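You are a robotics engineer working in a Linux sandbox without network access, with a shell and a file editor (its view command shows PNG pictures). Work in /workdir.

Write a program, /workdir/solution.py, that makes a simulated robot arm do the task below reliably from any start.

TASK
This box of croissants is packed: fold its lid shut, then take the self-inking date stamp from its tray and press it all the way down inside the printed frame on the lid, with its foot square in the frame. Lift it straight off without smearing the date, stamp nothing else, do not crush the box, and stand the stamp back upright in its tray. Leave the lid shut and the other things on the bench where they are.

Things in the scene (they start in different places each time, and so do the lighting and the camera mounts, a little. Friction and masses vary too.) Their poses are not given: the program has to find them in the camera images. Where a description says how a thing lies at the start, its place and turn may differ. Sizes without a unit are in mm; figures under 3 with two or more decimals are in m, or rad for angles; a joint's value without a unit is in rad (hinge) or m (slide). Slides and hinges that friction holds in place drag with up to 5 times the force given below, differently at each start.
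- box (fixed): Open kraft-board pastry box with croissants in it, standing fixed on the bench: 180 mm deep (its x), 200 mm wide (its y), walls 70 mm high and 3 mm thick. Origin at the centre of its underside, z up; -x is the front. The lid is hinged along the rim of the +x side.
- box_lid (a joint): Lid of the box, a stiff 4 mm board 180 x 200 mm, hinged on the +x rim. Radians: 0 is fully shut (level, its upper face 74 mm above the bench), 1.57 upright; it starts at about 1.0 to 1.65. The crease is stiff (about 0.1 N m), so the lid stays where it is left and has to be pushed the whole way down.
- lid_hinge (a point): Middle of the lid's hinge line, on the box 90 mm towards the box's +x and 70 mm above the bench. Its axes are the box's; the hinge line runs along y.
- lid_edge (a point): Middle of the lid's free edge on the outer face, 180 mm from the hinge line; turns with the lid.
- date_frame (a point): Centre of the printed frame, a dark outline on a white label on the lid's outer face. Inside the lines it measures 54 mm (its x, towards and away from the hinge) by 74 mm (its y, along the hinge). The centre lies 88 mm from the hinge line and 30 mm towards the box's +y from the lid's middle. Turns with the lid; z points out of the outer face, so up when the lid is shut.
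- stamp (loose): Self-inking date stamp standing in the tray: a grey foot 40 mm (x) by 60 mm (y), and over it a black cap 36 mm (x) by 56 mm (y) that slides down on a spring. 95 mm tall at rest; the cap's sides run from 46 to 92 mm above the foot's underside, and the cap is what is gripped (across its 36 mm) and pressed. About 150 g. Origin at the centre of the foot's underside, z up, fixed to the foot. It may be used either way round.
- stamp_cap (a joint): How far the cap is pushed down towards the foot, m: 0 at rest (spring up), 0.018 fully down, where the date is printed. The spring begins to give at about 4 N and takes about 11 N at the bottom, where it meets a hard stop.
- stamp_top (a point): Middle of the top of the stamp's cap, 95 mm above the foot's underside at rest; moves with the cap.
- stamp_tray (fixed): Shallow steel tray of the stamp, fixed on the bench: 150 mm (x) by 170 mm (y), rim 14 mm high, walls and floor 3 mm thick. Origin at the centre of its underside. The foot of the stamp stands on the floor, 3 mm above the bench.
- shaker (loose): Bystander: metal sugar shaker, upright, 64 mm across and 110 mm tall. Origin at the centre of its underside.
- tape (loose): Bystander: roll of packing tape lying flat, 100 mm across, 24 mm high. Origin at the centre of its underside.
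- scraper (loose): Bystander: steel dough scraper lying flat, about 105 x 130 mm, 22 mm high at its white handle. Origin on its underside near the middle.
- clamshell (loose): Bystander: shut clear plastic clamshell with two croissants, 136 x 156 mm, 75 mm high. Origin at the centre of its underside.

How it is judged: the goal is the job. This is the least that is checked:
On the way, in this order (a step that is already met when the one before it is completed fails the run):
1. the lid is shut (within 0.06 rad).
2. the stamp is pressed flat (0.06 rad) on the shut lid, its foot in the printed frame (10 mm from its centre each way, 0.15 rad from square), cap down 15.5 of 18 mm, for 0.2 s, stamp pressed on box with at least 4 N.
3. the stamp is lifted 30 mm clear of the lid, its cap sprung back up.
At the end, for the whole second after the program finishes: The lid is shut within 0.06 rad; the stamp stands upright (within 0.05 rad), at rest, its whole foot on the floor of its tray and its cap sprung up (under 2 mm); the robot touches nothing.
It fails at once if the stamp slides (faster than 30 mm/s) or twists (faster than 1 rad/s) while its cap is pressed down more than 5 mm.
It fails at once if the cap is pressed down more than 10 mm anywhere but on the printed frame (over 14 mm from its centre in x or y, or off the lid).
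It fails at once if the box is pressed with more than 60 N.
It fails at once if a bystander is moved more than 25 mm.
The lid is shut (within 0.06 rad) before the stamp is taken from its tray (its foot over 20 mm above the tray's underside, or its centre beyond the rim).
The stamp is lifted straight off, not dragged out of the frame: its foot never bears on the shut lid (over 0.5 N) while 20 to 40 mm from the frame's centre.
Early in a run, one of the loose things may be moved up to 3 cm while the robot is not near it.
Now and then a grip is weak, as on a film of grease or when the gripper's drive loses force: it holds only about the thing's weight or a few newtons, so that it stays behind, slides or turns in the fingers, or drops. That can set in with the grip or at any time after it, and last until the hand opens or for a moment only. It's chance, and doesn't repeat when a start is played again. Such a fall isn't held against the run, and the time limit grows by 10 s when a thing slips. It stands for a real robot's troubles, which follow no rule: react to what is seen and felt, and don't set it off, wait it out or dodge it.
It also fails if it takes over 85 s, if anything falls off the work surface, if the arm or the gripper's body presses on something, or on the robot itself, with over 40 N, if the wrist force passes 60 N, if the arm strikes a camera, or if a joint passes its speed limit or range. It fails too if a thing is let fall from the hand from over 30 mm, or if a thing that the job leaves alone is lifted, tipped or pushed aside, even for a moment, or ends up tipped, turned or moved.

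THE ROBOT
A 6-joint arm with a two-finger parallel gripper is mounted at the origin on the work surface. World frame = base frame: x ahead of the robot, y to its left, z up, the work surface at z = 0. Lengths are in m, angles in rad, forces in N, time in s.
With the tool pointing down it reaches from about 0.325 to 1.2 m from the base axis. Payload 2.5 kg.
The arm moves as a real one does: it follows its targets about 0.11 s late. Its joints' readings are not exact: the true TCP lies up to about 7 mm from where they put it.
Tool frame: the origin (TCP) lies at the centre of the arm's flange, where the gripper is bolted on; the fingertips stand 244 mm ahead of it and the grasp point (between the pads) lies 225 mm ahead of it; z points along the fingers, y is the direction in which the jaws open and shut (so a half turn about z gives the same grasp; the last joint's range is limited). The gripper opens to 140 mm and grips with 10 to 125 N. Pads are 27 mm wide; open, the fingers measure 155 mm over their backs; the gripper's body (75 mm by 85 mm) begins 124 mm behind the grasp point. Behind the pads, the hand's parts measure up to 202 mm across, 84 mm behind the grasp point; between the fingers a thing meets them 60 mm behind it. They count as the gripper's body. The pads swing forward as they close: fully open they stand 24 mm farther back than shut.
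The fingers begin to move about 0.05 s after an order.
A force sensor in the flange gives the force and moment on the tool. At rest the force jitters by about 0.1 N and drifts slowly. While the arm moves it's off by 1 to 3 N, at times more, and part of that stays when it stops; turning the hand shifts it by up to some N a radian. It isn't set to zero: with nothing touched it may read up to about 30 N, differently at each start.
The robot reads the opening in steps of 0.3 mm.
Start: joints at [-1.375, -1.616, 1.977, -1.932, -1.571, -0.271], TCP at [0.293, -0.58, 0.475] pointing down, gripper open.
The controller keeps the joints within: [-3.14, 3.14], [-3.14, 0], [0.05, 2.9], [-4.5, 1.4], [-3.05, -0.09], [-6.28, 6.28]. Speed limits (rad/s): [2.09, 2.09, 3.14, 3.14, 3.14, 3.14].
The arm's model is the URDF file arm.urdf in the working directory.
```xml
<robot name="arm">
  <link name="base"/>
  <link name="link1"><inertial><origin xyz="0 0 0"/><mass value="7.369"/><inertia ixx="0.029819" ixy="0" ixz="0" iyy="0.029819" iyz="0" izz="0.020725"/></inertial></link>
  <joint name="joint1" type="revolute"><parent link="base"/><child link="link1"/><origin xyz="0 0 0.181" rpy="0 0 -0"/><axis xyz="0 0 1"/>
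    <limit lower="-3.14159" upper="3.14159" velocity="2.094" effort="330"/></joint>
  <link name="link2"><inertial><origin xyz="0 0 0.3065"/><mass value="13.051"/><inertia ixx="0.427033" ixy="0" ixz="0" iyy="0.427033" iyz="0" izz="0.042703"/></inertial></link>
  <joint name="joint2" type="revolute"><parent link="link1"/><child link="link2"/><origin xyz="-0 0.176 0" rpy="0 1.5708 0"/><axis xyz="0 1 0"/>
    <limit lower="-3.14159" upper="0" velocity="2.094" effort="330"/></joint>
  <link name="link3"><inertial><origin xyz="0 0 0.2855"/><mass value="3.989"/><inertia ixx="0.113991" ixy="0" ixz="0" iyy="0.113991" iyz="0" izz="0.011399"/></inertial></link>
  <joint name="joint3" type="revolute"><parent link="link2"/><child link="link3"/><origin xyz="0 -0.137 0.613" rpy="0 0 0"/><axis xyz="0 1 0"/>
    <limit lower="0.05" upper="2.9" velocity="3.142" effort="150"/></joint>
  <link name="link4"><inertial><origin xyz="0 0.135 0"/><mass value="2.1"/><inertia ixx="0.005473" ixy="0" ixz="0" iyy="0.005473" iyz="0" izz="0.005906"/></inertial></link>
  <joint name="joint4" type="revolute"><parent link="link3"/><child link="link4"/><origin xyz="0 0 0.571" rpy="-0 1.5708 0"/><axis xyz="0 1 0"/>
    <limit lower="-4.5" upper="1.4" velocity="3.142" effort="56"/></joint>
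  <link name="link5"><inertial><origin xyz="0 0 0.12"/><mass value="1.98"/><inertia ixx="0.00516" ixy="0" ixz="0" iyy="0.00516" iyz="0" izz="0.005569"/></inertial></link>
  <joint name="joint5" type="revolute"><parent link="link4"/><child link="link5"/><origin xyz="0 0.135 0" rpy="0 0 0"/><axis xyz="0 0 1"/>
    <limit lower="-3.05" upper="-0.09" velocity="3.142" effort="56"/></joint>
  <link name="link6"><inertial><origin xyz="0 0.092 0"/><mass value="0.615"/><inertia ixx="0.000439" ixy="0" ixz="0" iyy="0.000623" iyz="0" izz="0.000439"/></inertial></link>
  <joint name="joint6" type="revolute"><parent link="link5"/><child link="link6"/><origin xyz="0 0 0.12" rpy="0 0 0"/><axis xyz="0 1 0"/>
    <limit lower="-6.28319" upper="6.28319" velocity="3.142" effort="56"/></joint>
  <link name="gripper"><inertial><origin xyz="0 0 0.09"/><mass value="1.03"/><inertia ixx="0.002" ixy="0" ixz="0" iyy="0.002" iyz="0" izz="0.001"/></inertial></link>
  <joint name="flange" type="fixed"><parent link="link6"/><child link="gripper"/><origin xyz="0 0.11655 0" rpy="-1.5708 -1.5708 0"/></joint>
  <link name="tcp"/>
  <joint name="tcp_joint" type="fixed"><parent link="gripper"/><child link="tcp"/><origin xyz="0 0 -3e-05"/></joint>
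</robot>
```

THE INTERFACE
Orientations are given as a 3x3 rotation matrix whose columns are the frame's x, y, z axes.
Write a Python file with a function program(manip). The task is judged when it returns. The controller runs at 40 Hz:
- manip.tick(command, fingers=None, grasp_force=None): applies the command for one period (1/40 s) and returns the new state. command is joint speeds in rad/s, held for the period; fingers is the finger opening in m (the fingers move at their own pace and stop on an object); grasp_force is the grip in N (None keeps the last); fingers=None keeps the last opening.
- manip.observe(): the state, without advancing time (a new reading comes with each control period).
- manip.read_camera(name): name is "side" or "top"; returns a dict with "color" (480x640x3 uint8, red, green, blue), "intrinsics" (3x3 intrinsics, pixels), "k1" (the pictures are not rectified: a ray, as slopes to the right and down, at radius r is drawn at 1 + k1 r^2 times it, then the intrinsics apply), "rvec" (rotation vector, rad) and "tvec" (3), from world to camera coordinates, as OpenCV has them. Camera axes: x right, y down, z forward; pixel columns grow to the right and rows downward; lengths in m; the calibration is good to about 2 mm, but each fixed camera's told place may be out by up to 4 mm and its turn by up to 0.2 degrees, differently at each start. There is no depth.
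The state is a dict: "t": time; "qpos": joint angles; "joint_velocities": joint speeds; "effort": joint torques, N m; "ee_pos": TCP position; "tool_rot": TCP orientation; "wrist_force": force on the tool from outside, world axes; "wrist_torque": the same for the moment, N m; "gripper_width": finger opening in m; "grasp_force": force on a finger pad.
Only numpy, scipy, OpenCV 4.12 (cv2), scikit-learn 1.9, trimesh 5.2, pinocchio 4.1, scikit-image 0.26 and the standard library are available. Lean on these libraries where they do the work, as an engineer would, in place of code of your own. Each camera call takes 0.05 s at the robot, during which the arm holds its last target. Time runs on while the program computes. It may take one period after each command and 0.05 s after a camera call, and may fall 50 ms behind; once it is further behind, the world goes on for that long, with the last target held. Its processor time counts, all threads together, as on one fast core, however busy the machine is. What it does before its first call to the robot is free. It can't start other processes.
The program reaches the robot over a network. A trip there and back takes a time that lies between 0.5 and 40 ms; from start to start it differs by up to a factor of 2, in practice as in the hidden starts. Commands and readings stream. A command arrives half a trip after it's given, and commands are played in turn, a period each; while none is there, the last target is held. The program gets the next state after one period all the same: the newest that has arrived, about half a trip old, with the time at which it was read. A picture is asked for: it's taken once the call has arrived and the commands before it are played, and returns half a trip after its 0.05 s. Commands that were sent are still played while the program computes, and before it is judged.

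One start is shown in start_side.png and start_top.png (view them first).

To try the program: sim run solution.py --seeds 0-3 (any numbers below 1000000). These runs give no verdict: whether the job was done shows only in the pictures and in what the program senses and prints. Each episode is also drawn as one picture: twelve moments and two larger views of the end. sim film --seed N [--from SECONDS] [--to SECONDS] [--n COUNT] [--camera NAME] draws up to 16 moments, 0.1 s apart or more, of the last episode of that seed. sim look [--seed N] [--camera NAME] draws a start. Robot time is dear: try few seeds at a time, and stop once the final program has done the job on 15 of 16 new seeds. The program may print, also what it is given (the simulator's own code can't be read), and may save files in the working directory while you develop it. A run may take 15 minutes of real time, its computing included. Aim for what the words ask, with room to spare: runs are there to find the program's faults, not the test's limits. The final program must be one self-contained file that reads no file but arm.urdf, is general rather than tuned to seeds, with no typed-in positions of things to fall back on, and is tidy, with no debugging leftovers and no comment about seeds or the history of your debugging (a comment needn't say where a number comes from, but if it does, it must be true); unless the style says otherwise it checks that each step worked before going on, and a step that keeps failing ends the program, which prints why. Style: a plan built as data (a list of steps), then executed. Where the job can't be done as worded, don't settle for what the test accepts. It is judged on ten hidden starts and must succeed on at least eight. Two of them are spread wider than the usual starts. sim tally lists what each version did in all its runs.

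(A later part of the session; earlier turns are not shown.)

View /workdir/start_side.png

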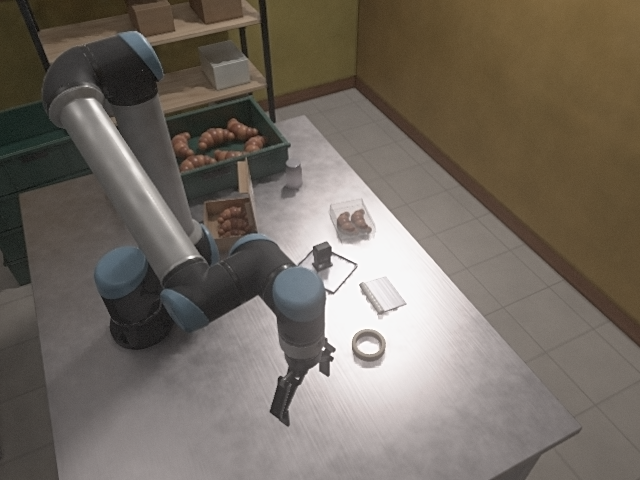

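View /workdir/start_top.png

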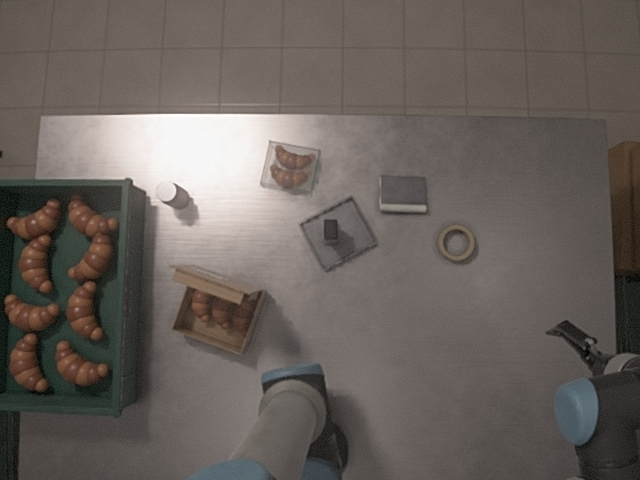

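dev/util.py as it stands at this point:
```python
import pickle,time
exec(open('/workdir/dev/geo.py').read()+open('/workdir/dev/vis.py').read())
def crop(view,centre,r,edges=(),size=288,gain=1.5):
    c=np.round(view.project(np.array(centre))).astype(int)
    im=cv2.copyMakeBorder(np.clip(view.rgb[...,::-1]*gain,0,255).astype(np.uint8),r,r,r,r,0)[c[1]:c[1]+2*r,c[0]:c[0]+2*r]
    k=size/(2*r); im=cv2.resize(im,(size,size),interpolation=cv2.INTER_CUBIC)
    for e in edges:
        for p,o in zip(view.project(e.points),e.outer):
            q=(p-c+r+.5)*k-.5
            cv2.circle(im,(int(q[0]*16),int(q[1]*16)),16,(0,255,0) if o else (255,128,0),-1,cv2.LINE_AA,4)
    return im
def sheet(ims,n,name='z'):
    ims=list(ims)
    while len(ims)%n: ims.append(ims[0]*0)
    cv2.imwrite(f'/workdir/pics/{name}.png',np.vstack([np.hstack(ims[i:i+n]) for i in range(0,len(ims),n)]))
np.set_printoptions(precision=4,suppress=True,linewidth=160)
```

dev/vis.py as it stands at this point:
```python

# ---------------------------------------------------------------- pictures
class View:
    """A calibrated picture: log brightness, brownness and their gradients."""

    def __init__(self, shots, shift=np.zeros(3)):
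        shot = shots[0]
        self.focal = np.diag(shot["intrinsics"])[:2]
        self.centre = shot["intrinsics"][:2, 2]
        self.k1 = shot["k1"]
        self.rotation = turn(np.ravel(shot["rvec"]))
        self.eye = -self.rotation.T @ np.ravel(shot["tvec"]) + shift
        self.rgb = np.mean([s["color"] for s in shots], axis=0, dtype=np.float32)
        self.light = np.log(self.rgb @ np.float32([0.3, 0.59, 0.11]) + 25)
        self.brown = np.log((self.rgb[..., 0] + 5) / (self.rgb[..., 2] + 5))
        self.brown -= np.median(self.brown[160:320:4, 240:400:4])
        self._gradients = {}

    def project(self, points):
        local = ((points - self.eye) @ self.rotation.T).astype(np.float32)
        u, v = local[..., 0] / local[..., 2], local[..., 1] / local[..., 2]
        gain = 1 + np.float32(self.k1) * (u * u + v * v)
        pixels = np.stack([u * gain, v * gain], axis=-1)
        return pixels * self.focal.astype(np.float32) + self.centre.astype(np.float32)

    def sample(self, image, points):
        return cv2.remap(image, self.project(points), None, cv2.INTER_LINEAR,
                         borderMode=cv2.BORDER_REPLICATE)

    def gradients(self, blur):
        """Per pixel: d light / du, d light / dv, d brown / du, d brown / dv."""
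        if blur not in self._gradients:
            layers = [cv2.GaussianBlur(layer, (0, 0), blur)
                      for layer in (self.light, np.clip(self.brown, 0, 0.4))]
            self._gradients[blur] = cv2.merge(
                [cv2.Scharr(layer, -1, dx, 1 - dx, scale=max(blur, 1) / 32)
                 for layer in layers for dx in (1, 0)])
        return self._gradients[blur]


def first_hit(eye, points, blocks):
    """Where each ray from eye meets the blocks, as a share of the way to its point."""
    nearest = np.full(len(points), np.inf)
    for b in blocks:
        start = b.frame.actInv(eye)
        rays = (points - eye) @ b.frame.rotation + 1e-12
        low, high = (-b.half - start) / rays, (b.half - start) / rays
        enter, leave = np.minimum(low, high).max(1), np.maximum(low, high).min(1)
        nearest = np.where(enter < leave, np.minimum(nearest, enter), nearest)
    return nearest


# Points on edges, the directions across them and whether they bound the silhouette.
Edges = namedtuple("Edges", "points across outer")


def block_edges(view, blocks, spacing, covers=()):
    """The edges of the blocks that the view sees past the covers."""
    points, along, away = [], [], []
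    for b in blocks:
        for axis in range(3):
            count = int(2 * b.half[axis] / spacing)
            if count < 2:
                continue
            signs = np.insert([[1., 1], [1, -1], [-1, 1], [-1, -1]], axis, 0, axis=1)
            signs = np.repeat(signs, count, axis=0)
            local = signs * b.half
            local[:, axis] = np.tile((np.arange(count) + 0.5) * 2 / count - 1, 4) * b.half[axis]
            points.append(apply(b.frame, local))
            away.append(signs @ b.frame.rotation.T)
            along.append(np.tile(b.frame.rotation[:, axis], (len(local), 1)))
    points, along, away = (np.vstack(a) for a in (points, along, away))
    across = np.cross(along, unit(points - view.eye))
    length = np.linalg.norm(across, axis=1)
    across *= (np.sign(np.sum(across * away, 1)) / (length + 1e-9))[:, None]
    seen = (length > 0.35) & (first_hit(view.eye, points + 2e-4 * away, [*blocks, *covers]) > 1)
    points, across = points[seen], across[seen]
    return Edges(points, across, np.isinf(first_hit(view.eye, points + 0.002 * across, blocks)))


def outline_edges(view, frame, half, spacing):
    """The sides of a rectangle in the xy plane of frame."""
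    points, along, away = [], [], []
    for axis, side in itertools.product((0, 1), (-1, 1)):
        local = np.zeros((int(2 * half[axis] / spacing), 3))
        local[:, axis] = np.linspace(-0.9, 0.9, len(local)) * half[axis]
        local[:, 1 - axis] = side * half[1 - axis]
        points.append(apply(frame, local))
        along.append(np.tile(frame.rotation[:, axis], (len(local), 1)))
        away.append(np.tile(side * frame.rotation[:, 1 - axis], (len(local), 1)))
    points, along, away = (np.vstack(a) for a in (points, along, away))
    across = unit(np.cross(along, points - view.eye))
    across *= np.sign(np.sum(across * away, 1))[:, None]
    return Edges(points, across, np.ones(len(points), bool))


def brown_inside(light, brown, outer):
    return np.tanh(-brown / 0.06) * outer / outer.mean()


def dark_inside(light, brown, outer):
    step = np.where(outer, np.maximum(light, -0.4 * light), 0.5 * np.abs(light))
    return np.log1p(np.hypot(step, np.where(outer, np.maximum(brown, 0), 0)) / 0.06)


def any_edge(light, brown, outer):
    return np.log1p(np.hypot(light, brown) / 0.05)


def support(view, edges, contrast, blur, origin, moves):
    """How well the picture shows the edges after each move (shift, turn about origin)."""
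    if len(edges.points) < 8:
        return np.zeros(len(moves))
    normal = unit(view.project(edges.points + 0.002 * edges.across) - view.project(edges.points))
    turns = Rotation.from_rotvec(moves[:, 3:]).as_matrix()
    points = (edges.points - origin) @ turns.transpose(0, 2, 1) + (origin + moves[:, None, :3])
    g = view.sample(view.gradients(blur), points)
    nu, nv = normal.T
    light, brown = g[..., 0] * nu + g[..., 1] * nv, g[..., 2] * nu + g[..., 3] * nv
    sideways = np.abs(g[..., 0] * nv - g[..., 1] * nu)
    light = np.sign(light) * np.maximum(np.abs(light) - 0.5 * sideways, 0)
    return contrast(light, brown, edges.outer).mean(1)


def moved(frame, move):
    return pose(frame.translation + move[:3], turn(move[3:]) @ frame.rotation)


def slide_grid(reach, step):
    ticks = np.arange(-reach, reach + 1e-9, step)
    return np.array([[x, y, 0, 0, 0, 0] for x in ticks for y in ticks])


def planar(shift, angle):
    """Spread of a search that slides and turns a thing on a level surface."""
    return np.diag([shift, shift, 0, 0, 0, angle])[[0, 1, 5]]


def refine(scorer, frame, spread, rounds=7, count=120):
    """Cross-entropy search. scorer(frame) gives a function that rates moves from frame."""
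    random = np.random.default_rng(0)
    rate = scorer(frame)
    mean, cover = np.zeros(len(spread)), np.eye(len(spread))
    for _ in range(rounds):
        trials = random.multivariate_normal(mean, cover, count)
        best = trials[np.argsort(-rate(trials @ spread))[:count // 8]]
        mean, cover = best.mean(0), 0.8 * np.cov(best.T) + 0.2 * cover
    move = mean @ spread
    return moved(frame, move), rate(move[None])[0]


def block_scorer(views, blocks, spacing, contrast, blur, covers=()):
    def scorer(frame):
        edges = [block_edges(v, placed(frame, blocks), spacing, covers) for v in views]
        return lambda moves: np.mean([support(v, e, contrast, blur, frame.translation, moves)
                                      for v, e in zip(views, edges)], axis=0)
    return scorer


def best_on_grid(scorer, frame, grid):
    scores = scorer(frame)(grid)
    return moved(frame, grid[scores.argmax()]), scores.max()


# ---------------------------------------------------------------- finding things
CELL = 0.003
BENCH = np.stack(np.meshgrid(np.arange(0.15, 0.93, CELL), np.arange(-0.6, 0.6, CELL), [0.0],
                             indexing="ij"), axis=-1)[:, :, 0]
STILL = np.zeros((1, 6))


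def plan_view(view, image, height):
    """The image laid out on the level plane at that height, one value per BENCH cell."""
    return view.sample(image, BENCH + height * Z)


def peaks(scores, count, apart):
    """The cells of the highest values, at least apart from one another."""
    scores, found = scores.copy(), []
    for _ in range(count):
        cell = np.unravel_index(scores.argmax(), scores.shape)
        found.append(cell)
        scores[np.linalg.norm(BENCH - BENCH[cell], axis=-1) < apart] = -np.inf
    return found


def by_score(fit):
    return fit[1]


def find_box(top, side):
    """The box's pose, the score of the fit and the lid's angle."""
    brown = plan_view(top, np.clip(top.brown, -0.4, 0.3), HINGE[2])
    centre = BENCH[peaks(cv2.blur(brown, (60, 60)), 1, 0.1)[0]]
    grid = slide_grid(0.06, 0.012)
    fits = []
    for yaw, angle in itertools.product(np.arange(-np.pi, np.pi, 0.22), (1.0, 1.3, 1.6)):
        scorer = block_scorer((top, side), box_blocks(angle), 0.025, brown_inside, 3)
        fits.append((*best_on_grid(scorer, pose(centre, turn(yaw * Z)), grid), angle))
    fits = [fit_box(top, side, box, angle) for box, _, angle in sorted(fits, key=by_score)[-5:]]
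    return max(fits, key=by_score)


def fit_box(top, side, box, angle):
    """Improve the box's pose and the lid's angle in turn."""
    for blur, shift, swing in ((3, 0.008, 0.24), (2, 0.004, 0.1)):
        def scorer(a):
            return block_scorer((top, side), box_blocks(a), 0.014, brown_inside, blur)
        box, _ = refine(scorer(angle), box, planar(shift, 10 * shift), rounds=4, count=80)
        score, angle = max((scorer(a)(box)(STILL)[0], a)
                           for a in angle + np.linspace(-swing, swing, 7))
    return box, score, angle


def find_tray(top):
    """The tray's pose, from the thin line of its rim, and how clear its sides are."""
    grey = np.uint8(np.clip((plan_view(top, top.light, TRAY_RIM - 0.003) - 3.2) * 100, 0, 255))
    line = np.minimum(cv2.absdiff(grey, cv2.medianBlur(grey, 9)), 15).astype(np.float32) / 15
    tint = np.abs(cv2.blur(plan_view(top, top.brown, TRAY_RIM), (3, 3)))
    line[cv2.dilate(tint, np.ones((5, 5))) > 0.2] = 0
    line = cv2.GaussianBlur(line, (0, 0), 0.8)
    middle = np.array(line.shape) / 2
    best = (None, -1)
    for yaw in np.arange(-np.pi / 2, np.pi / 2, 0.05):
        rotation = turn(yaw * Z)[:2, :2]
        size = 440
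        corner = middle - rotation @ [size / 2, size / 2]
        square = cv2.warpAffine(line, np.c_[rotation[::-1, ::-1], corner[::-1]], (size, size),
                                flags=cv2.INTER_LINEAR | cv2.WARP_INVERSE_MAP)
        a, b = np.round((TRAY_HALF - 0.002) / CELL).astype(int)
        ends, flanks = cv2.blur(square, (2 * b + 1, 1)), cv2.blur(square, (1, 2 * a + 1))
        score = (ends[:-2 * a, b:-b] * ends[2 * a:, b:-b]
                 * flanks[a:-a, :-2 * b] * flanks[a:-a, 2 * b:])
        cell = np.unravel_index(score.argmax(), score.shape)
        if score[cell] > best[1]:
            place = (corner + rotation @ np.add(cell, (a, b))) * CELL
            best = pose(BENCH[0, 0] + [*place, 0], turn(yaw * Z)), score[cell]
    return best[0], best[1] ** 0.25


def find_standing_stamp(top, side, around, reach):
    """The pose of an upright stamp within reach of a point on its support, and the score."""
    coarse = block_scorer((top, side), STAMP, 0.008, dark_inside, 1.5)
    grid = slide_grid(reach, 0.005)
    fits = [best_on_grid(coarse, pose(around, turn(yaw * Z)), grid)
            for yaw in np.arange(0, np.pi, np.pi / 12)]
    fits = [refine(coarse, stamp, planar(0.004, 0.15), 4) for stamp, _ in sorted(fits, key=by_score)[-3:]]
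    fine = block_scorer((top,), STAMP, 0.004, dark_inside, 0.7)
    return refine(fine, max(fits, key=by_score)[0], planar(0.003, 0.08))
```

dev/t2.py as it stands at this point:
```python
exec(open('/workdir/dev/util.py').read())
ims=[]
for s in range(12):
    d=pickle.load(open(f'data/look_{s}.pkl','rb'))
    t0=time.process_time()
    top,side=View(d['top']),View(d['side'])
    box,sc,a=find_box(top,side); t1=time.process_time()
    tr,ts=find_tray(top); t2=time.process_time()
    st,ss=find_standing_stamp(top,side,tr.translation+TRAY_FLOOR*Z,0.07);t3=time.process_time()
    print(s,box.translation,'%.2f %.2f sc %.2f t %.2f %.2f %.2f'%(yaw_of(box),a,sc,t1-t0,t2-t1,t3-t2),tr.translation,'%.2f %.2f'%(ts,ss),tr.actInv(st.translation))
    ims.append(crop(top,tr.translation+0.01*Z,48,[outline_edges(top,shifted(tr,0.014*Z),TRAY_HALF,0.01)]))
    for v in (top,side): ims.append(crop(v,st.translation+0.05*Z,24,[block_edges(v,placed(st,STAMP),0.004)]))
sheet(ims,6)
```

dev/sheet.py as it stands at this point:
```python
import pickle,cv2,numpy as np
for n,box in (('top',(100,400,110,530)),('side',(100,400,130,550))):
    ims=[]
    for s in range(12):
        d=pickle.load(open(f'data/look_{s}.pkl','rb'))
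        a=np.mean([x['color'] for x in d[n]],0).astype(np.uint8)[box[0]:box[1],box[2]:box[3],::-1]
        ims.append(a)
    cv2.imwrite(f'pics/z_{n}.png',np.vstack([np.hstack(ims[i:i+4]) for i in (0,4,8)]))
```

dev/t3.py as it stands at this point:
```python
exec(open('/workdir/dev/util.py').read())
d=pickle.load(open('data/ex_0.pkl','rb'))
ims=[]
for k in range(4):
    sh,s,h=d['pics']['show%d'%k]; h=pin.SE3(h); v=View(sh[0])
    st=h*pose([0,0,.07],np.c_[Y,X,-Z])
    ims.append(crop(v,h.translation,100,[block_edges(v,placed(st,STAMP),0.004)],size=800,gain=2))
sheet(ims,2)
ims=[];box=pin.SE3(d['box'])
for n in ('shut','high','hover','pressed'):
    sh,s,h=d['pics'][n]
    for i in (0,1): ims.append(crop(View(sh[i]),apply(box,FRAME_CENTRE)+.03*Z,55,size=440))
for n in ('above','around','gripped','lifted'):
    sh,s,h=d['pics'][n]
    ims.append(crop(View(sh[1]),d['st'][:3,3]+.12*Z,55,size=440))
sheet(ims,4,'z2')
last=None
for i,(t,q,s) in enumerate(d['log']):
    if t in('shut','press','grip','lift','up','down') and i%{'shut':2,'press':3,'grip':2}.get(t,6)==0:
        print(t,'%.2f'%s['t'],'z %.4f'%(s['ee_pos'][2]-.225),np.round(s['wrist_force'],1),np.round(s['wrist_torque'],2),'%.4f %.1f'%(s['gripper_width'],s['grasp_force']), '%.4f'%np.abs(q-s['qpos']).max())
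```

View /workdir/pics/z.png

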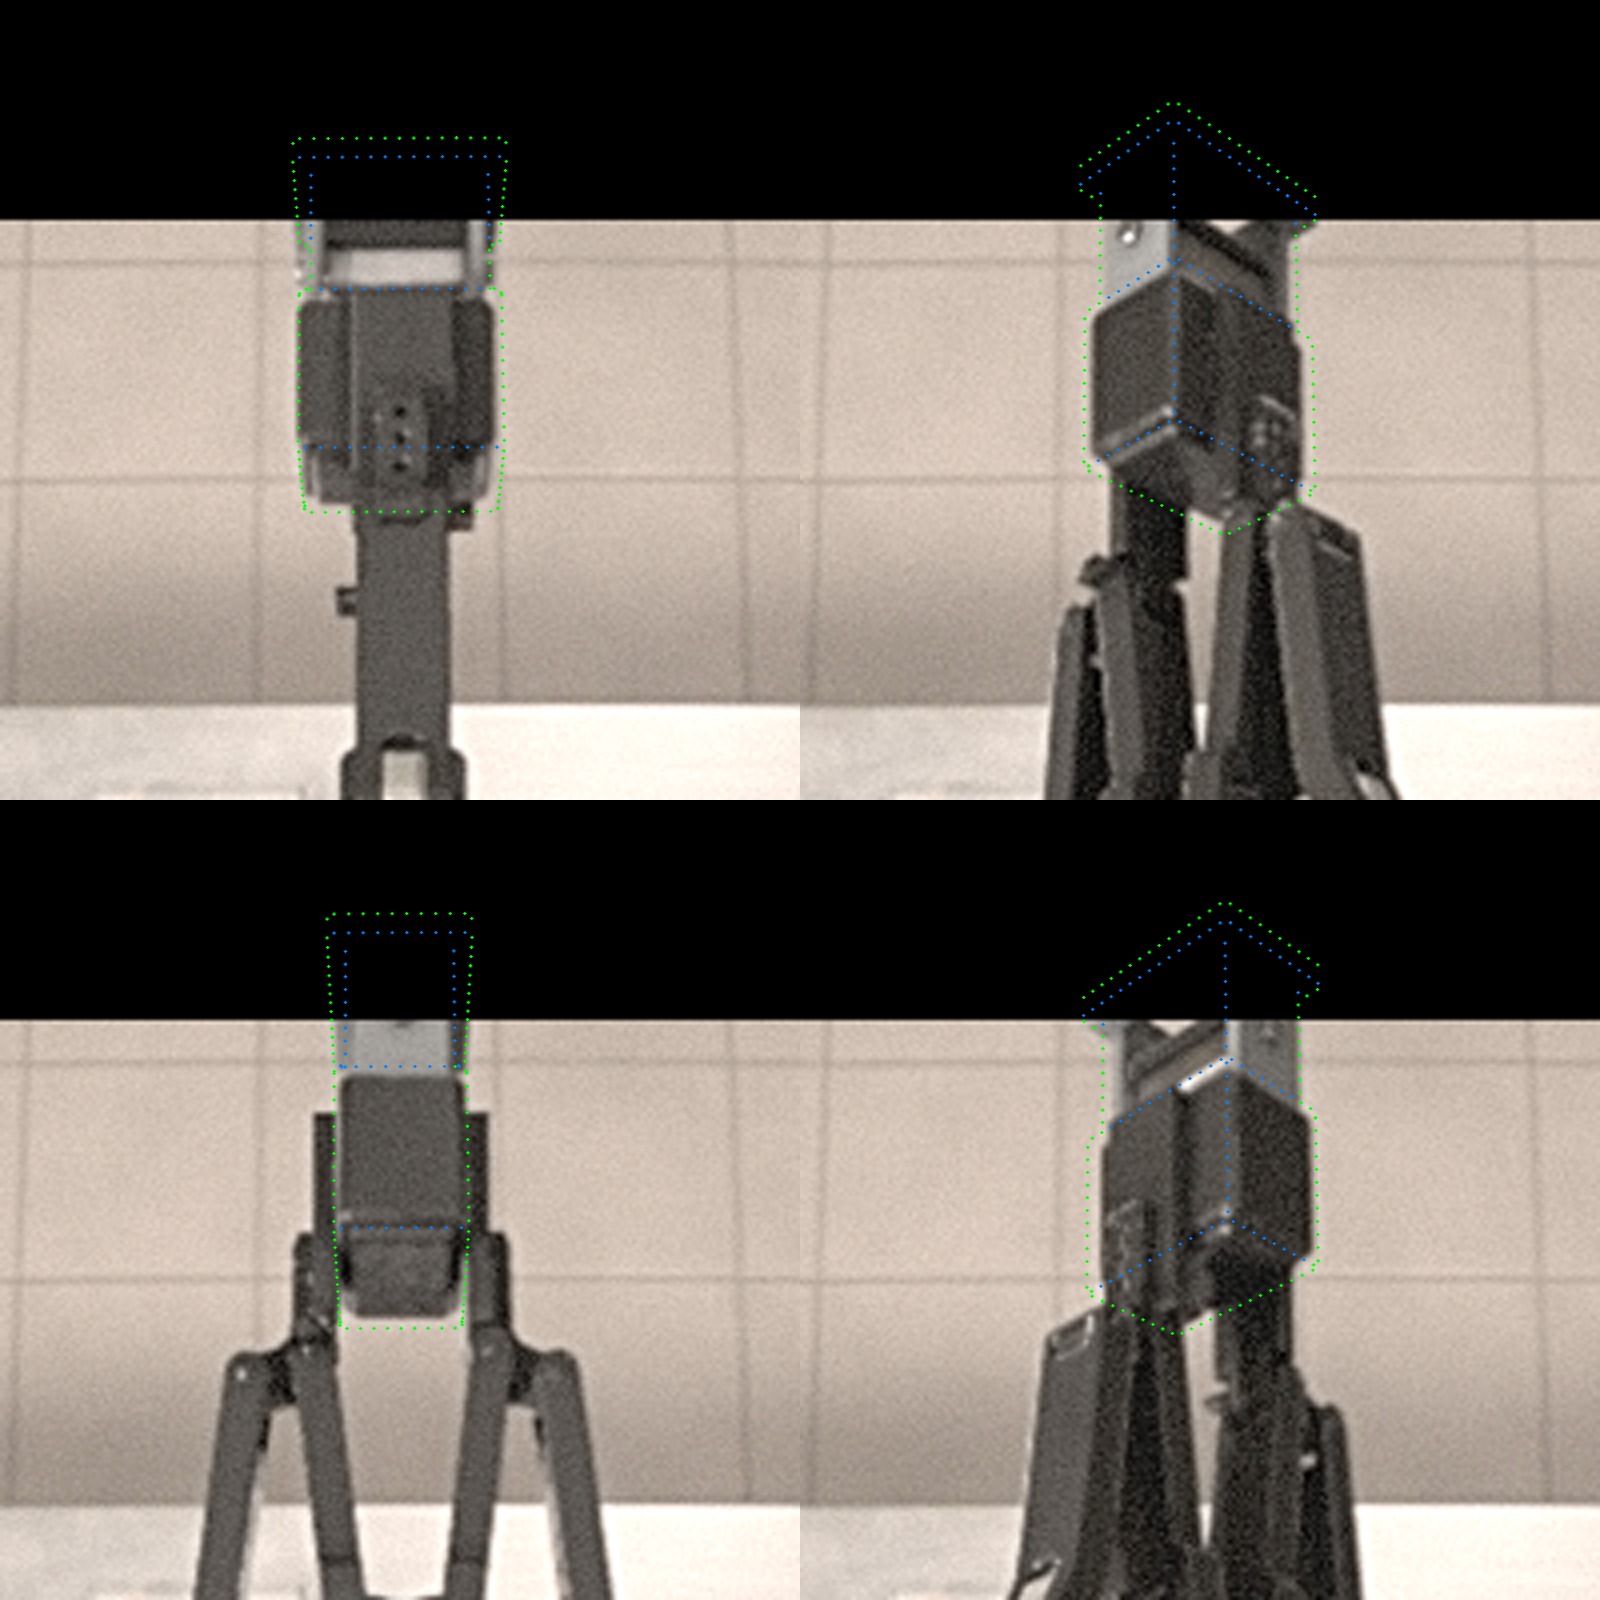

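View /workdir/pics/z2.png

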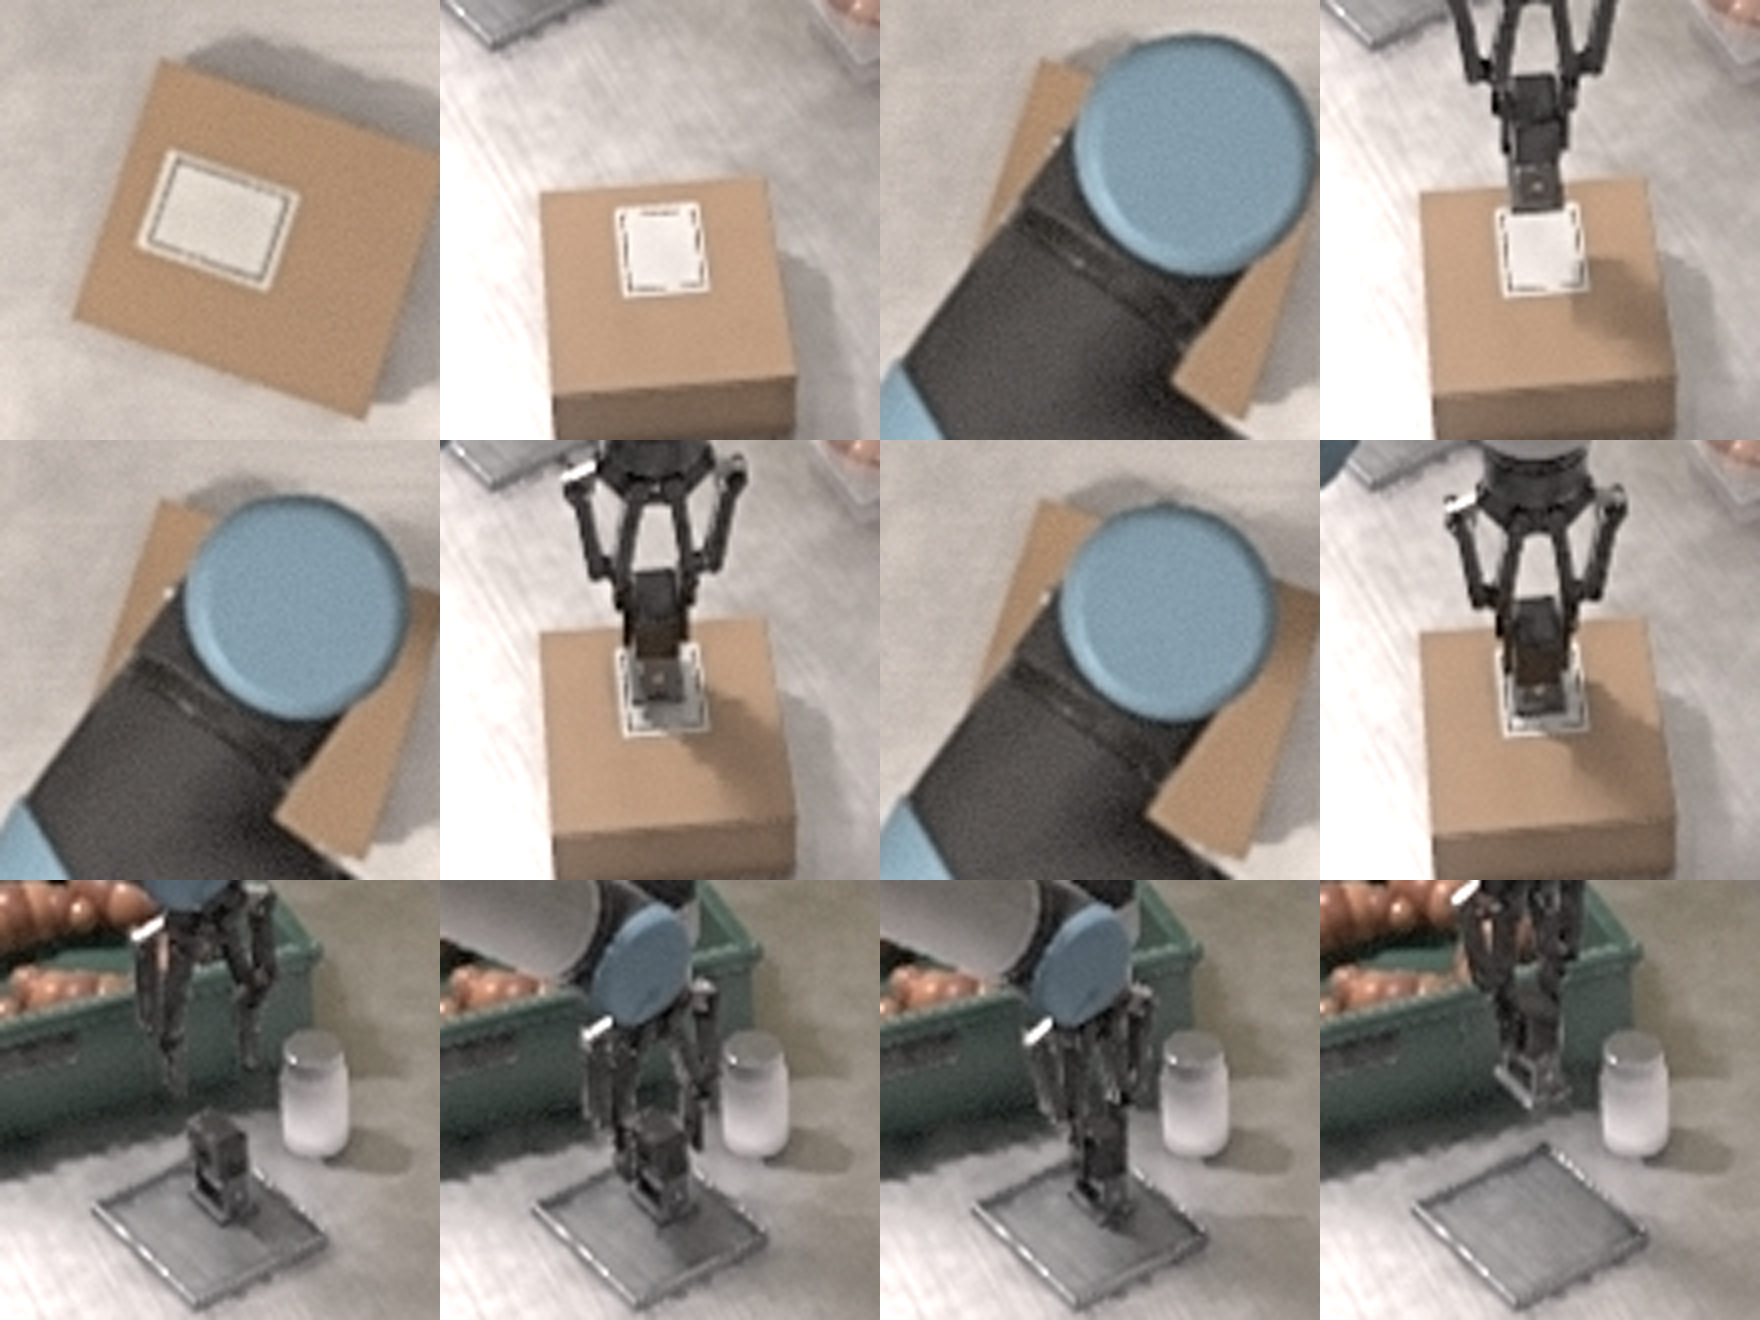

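```bash
cd /workdir; python - <<'E'
s=open('dev/vis.py').read()
a=s.index('            layers = [cv2.GaussianBlur(layer'); b=s.index('        return self._gradients[blur]')
s=s[:a]+'''            relative = max(blur, 1) / cv2.GaussianBlur(self.grey, (0, 0), 2 + blur)
            layers = ((self.grey, relative), (np.clip(self.brown, 0, 0.4), max(blur, 1)))
            self._gradients[blur] = cv2.merge(
                [cv2.Scharr(cv2.GaussianBlur(layer, (0, 0), blur), -1, dx, 1 - dx) * gain / 32
                 for layer, gain in layers for dx in (1, 0)])
'''+s[b:]
s=s.replace('''        self.light = np.log(self.rgb @ np.float32([0.3, 0.59, 0.11]) + 25)
''','''        self.grey = self.rgb @ np.float32([0.3, 0.59, 0.11]) + 25
        self.light = np.log(self.grey)
''')
open('dev/vis.py','w').write(s)
E
cat > dev/t4.py <<'E'
exec(open('/workdir/dev/util.py').read())
D=[]
for s in range(12):
    d=pickle.load(open(f'data/look_{s}.pkl','rb'))
    top,side=View(d['top']),View(d['side'])
    tr,ts=find_tray(top)
    st,ss=find_standing_stamp(top,side,tr.translation+TRAY_FLOOR*Z,0.07)
    D.append((top,side,st))
def model(p):
    a,b,t,c,d,h,e,f=p
    return [block((-a,a),(-b,b),(46,t)),block((-c,c),(-d,d),(h,46)),block((-e,e),(-f,f),(0,h))]
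def ev(p):
    return np.mean([[refine(block_scorer((v,),model(p),0.003,dark_inside,0.7),st,planar(0.004,0.04),5,80)[1] for v in (top,side)] for top,side,st in D],0)
p=np.array([17,27,93,16,26,5,20,30.])
for i in range(8):
    r=[]
    for dlt in (-2,-1,0,1,2):
        q=p.copy();q[i]+=dlt*(2 if i==2 else 1);r.append(ev(q))
    print(i,p[i],np.array(r).T.round(3).tolist())
d=pickle.load(open('data/ex_0.pkl','rb'))
top=View(d['pics']['shut'][0][0]);box=pin.SE3(d['box'])
def sc(fr):
    e=outline_edges(top,fr*pose(LID_TOP*Z),(0.09,0.1),0.005)
    return lambda m:support(top,e,any_edge,0.8,fr.translation,m)
box,s=refine(sc,box,planar(.004,.03));print(box.translation,s)
for ax in (0,1):
    t=np.arange(-.055,.055,.002);u=np.linspace(-.02,.02,30)
    P=np.zeros((len(t),30,3));P[...,ax]=t[:,None];P[...,1-ax]=u
    print(dict(zip((t*1000).round().astype(int).tolist(),top.sample(top.grey,apply(box,P+FRAME_CENTRE)).mean(1).astype(int).tolist())))
E
OMP_NUM_THREADS=1 python dev/t4.py
```

```text
0 17.0 [[0.7229999899864197, 0.718999981880188, 0.7549999952316284, 0.746999979019165, 0.753000020980835], [0.7440000176429749, 0.7459999918937683, 0.7480000257492065, 0.7409999966621399, 0.722000002861023]]
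1 27.0 [[0.7419999837875366, 0.7250000238418579, 0.7549999952316284, 0.7450000047683716, 0.7269999980926514], [0.7620000243186951, 0.7390000224113464, 0.7480000257492065, 0.7350000143051147, 0.7210000157356262]]
2 93.0 [[0.7509999871253967, 0.753000020980835, 0.7549999952316284, 0.7549999952316284, 0.75], [0.7580000162124634, 0.7540000081062317, 0.7480000257492065, 0.7419999837875366, 0.7319999933242798]]
3 16.0 [[0.7549999952316284, 0.7549999952316284, 0.7549999952316284, 0.7289999723434448, 0.7630000114440918], [0.7459999918937683, 0.7450000047683716, 0.7480000257492065, 0.7400000095367432, 0.7459999918937683]]
4 26.0 [[0.7549999952316284, 0.7549999952316284, 0.7549999952316284, 0.7239999771118164, 0.7620000243186951], [0.7509999871253967, 0.75, 0.7480000257492065, 0.7239999771118164, 0.7440000176429749]]
5 5.0 [[0.7540000081062317, 0.7559999823570251, 0.7549999952316284, 0.7549999952316284, 0.7549999952316284], [0.7689999938011169, 0.7570000290870667, 0.7480000257492065, 0.7409999966621399, 0.7390000224113464]]
6 20.0 [[0.7620000243186951, 0.7490000128746033, 0.7549999952316284, 0.7480000257492065, 0.7369999885559082], [0.7480000257492065, 0.75, 0.7480000257492065, 0.7409999966621399, 0.734000027179718]]
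7 30.0 [[0.7329999804496765, 0.7459999918937683, 0.7549999952316284, 0.7540000081062317, 0.7480000257492065], [0.7490000128746033, 0.7480000257492065, 0.7480000257492065, 0.7450000047683716, 0.7400000095367432]]
[ 0.4777 -0.1691  0.    ] 0.8850592
{-55: 126, -53: 126, -51: 126, -49: 125, -47: 126, -45: 126, -43: 125, -41: 124, -39: 123, -37: 124, -35: 135, -33: 149, -31: 151, -29: 142, -27: 143, -25: 158, -23: 168, -21: 169, -19: 168, -17: 167, -15: 167, -13: 167, -11: 166, -9: 166, -7: 166, -5: 165, -3: 165, -1: 164, 1: 165, 3: 165, 5: 165, 7: 165, 9: 165, 11: 164, 13: 165, 15: 165, 17: 166, 19: 167, 21: 169, 23: 167, 25: 156, 27: 140, 29: 139, 31: 143, 33: 139, 35: 129, 37: 122, 39: 122, 41: 123, 43: 124, 45: 124, 47: 124, 49: 124, 51: 124, 53: 125}
{-55: 124, -53: 123, -51: 122, -49: 121, -47: 125, -45: 140, -43: 155, -41: 153, -39: 134, -37: 135, -35: 153, -33: 165, -31: 168, -29: 167, -27: 166, -25: 166, -23: 165, -21: 165, -19: 165, -17: 165, -15: 165, -13: 164, -11: 164, -9: 165, -7: 164, -5: 165, -3: 165, -1: 165, 1: 166, 3: 166, 5: 166, 7: 166, 9: 166, 11: 167, 13: 167, 15: 167, 17: 168, 19: 168, 21: 168, 23: 168, 25: 168, 27: 168, 29: 169, 31: 169, 33: 169, 35: 159, 37: 141, 39: 142, 41: 158, 43: 166, 45: 153, 47: 134, 49: 124, 51: 123, 53: 125}
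```

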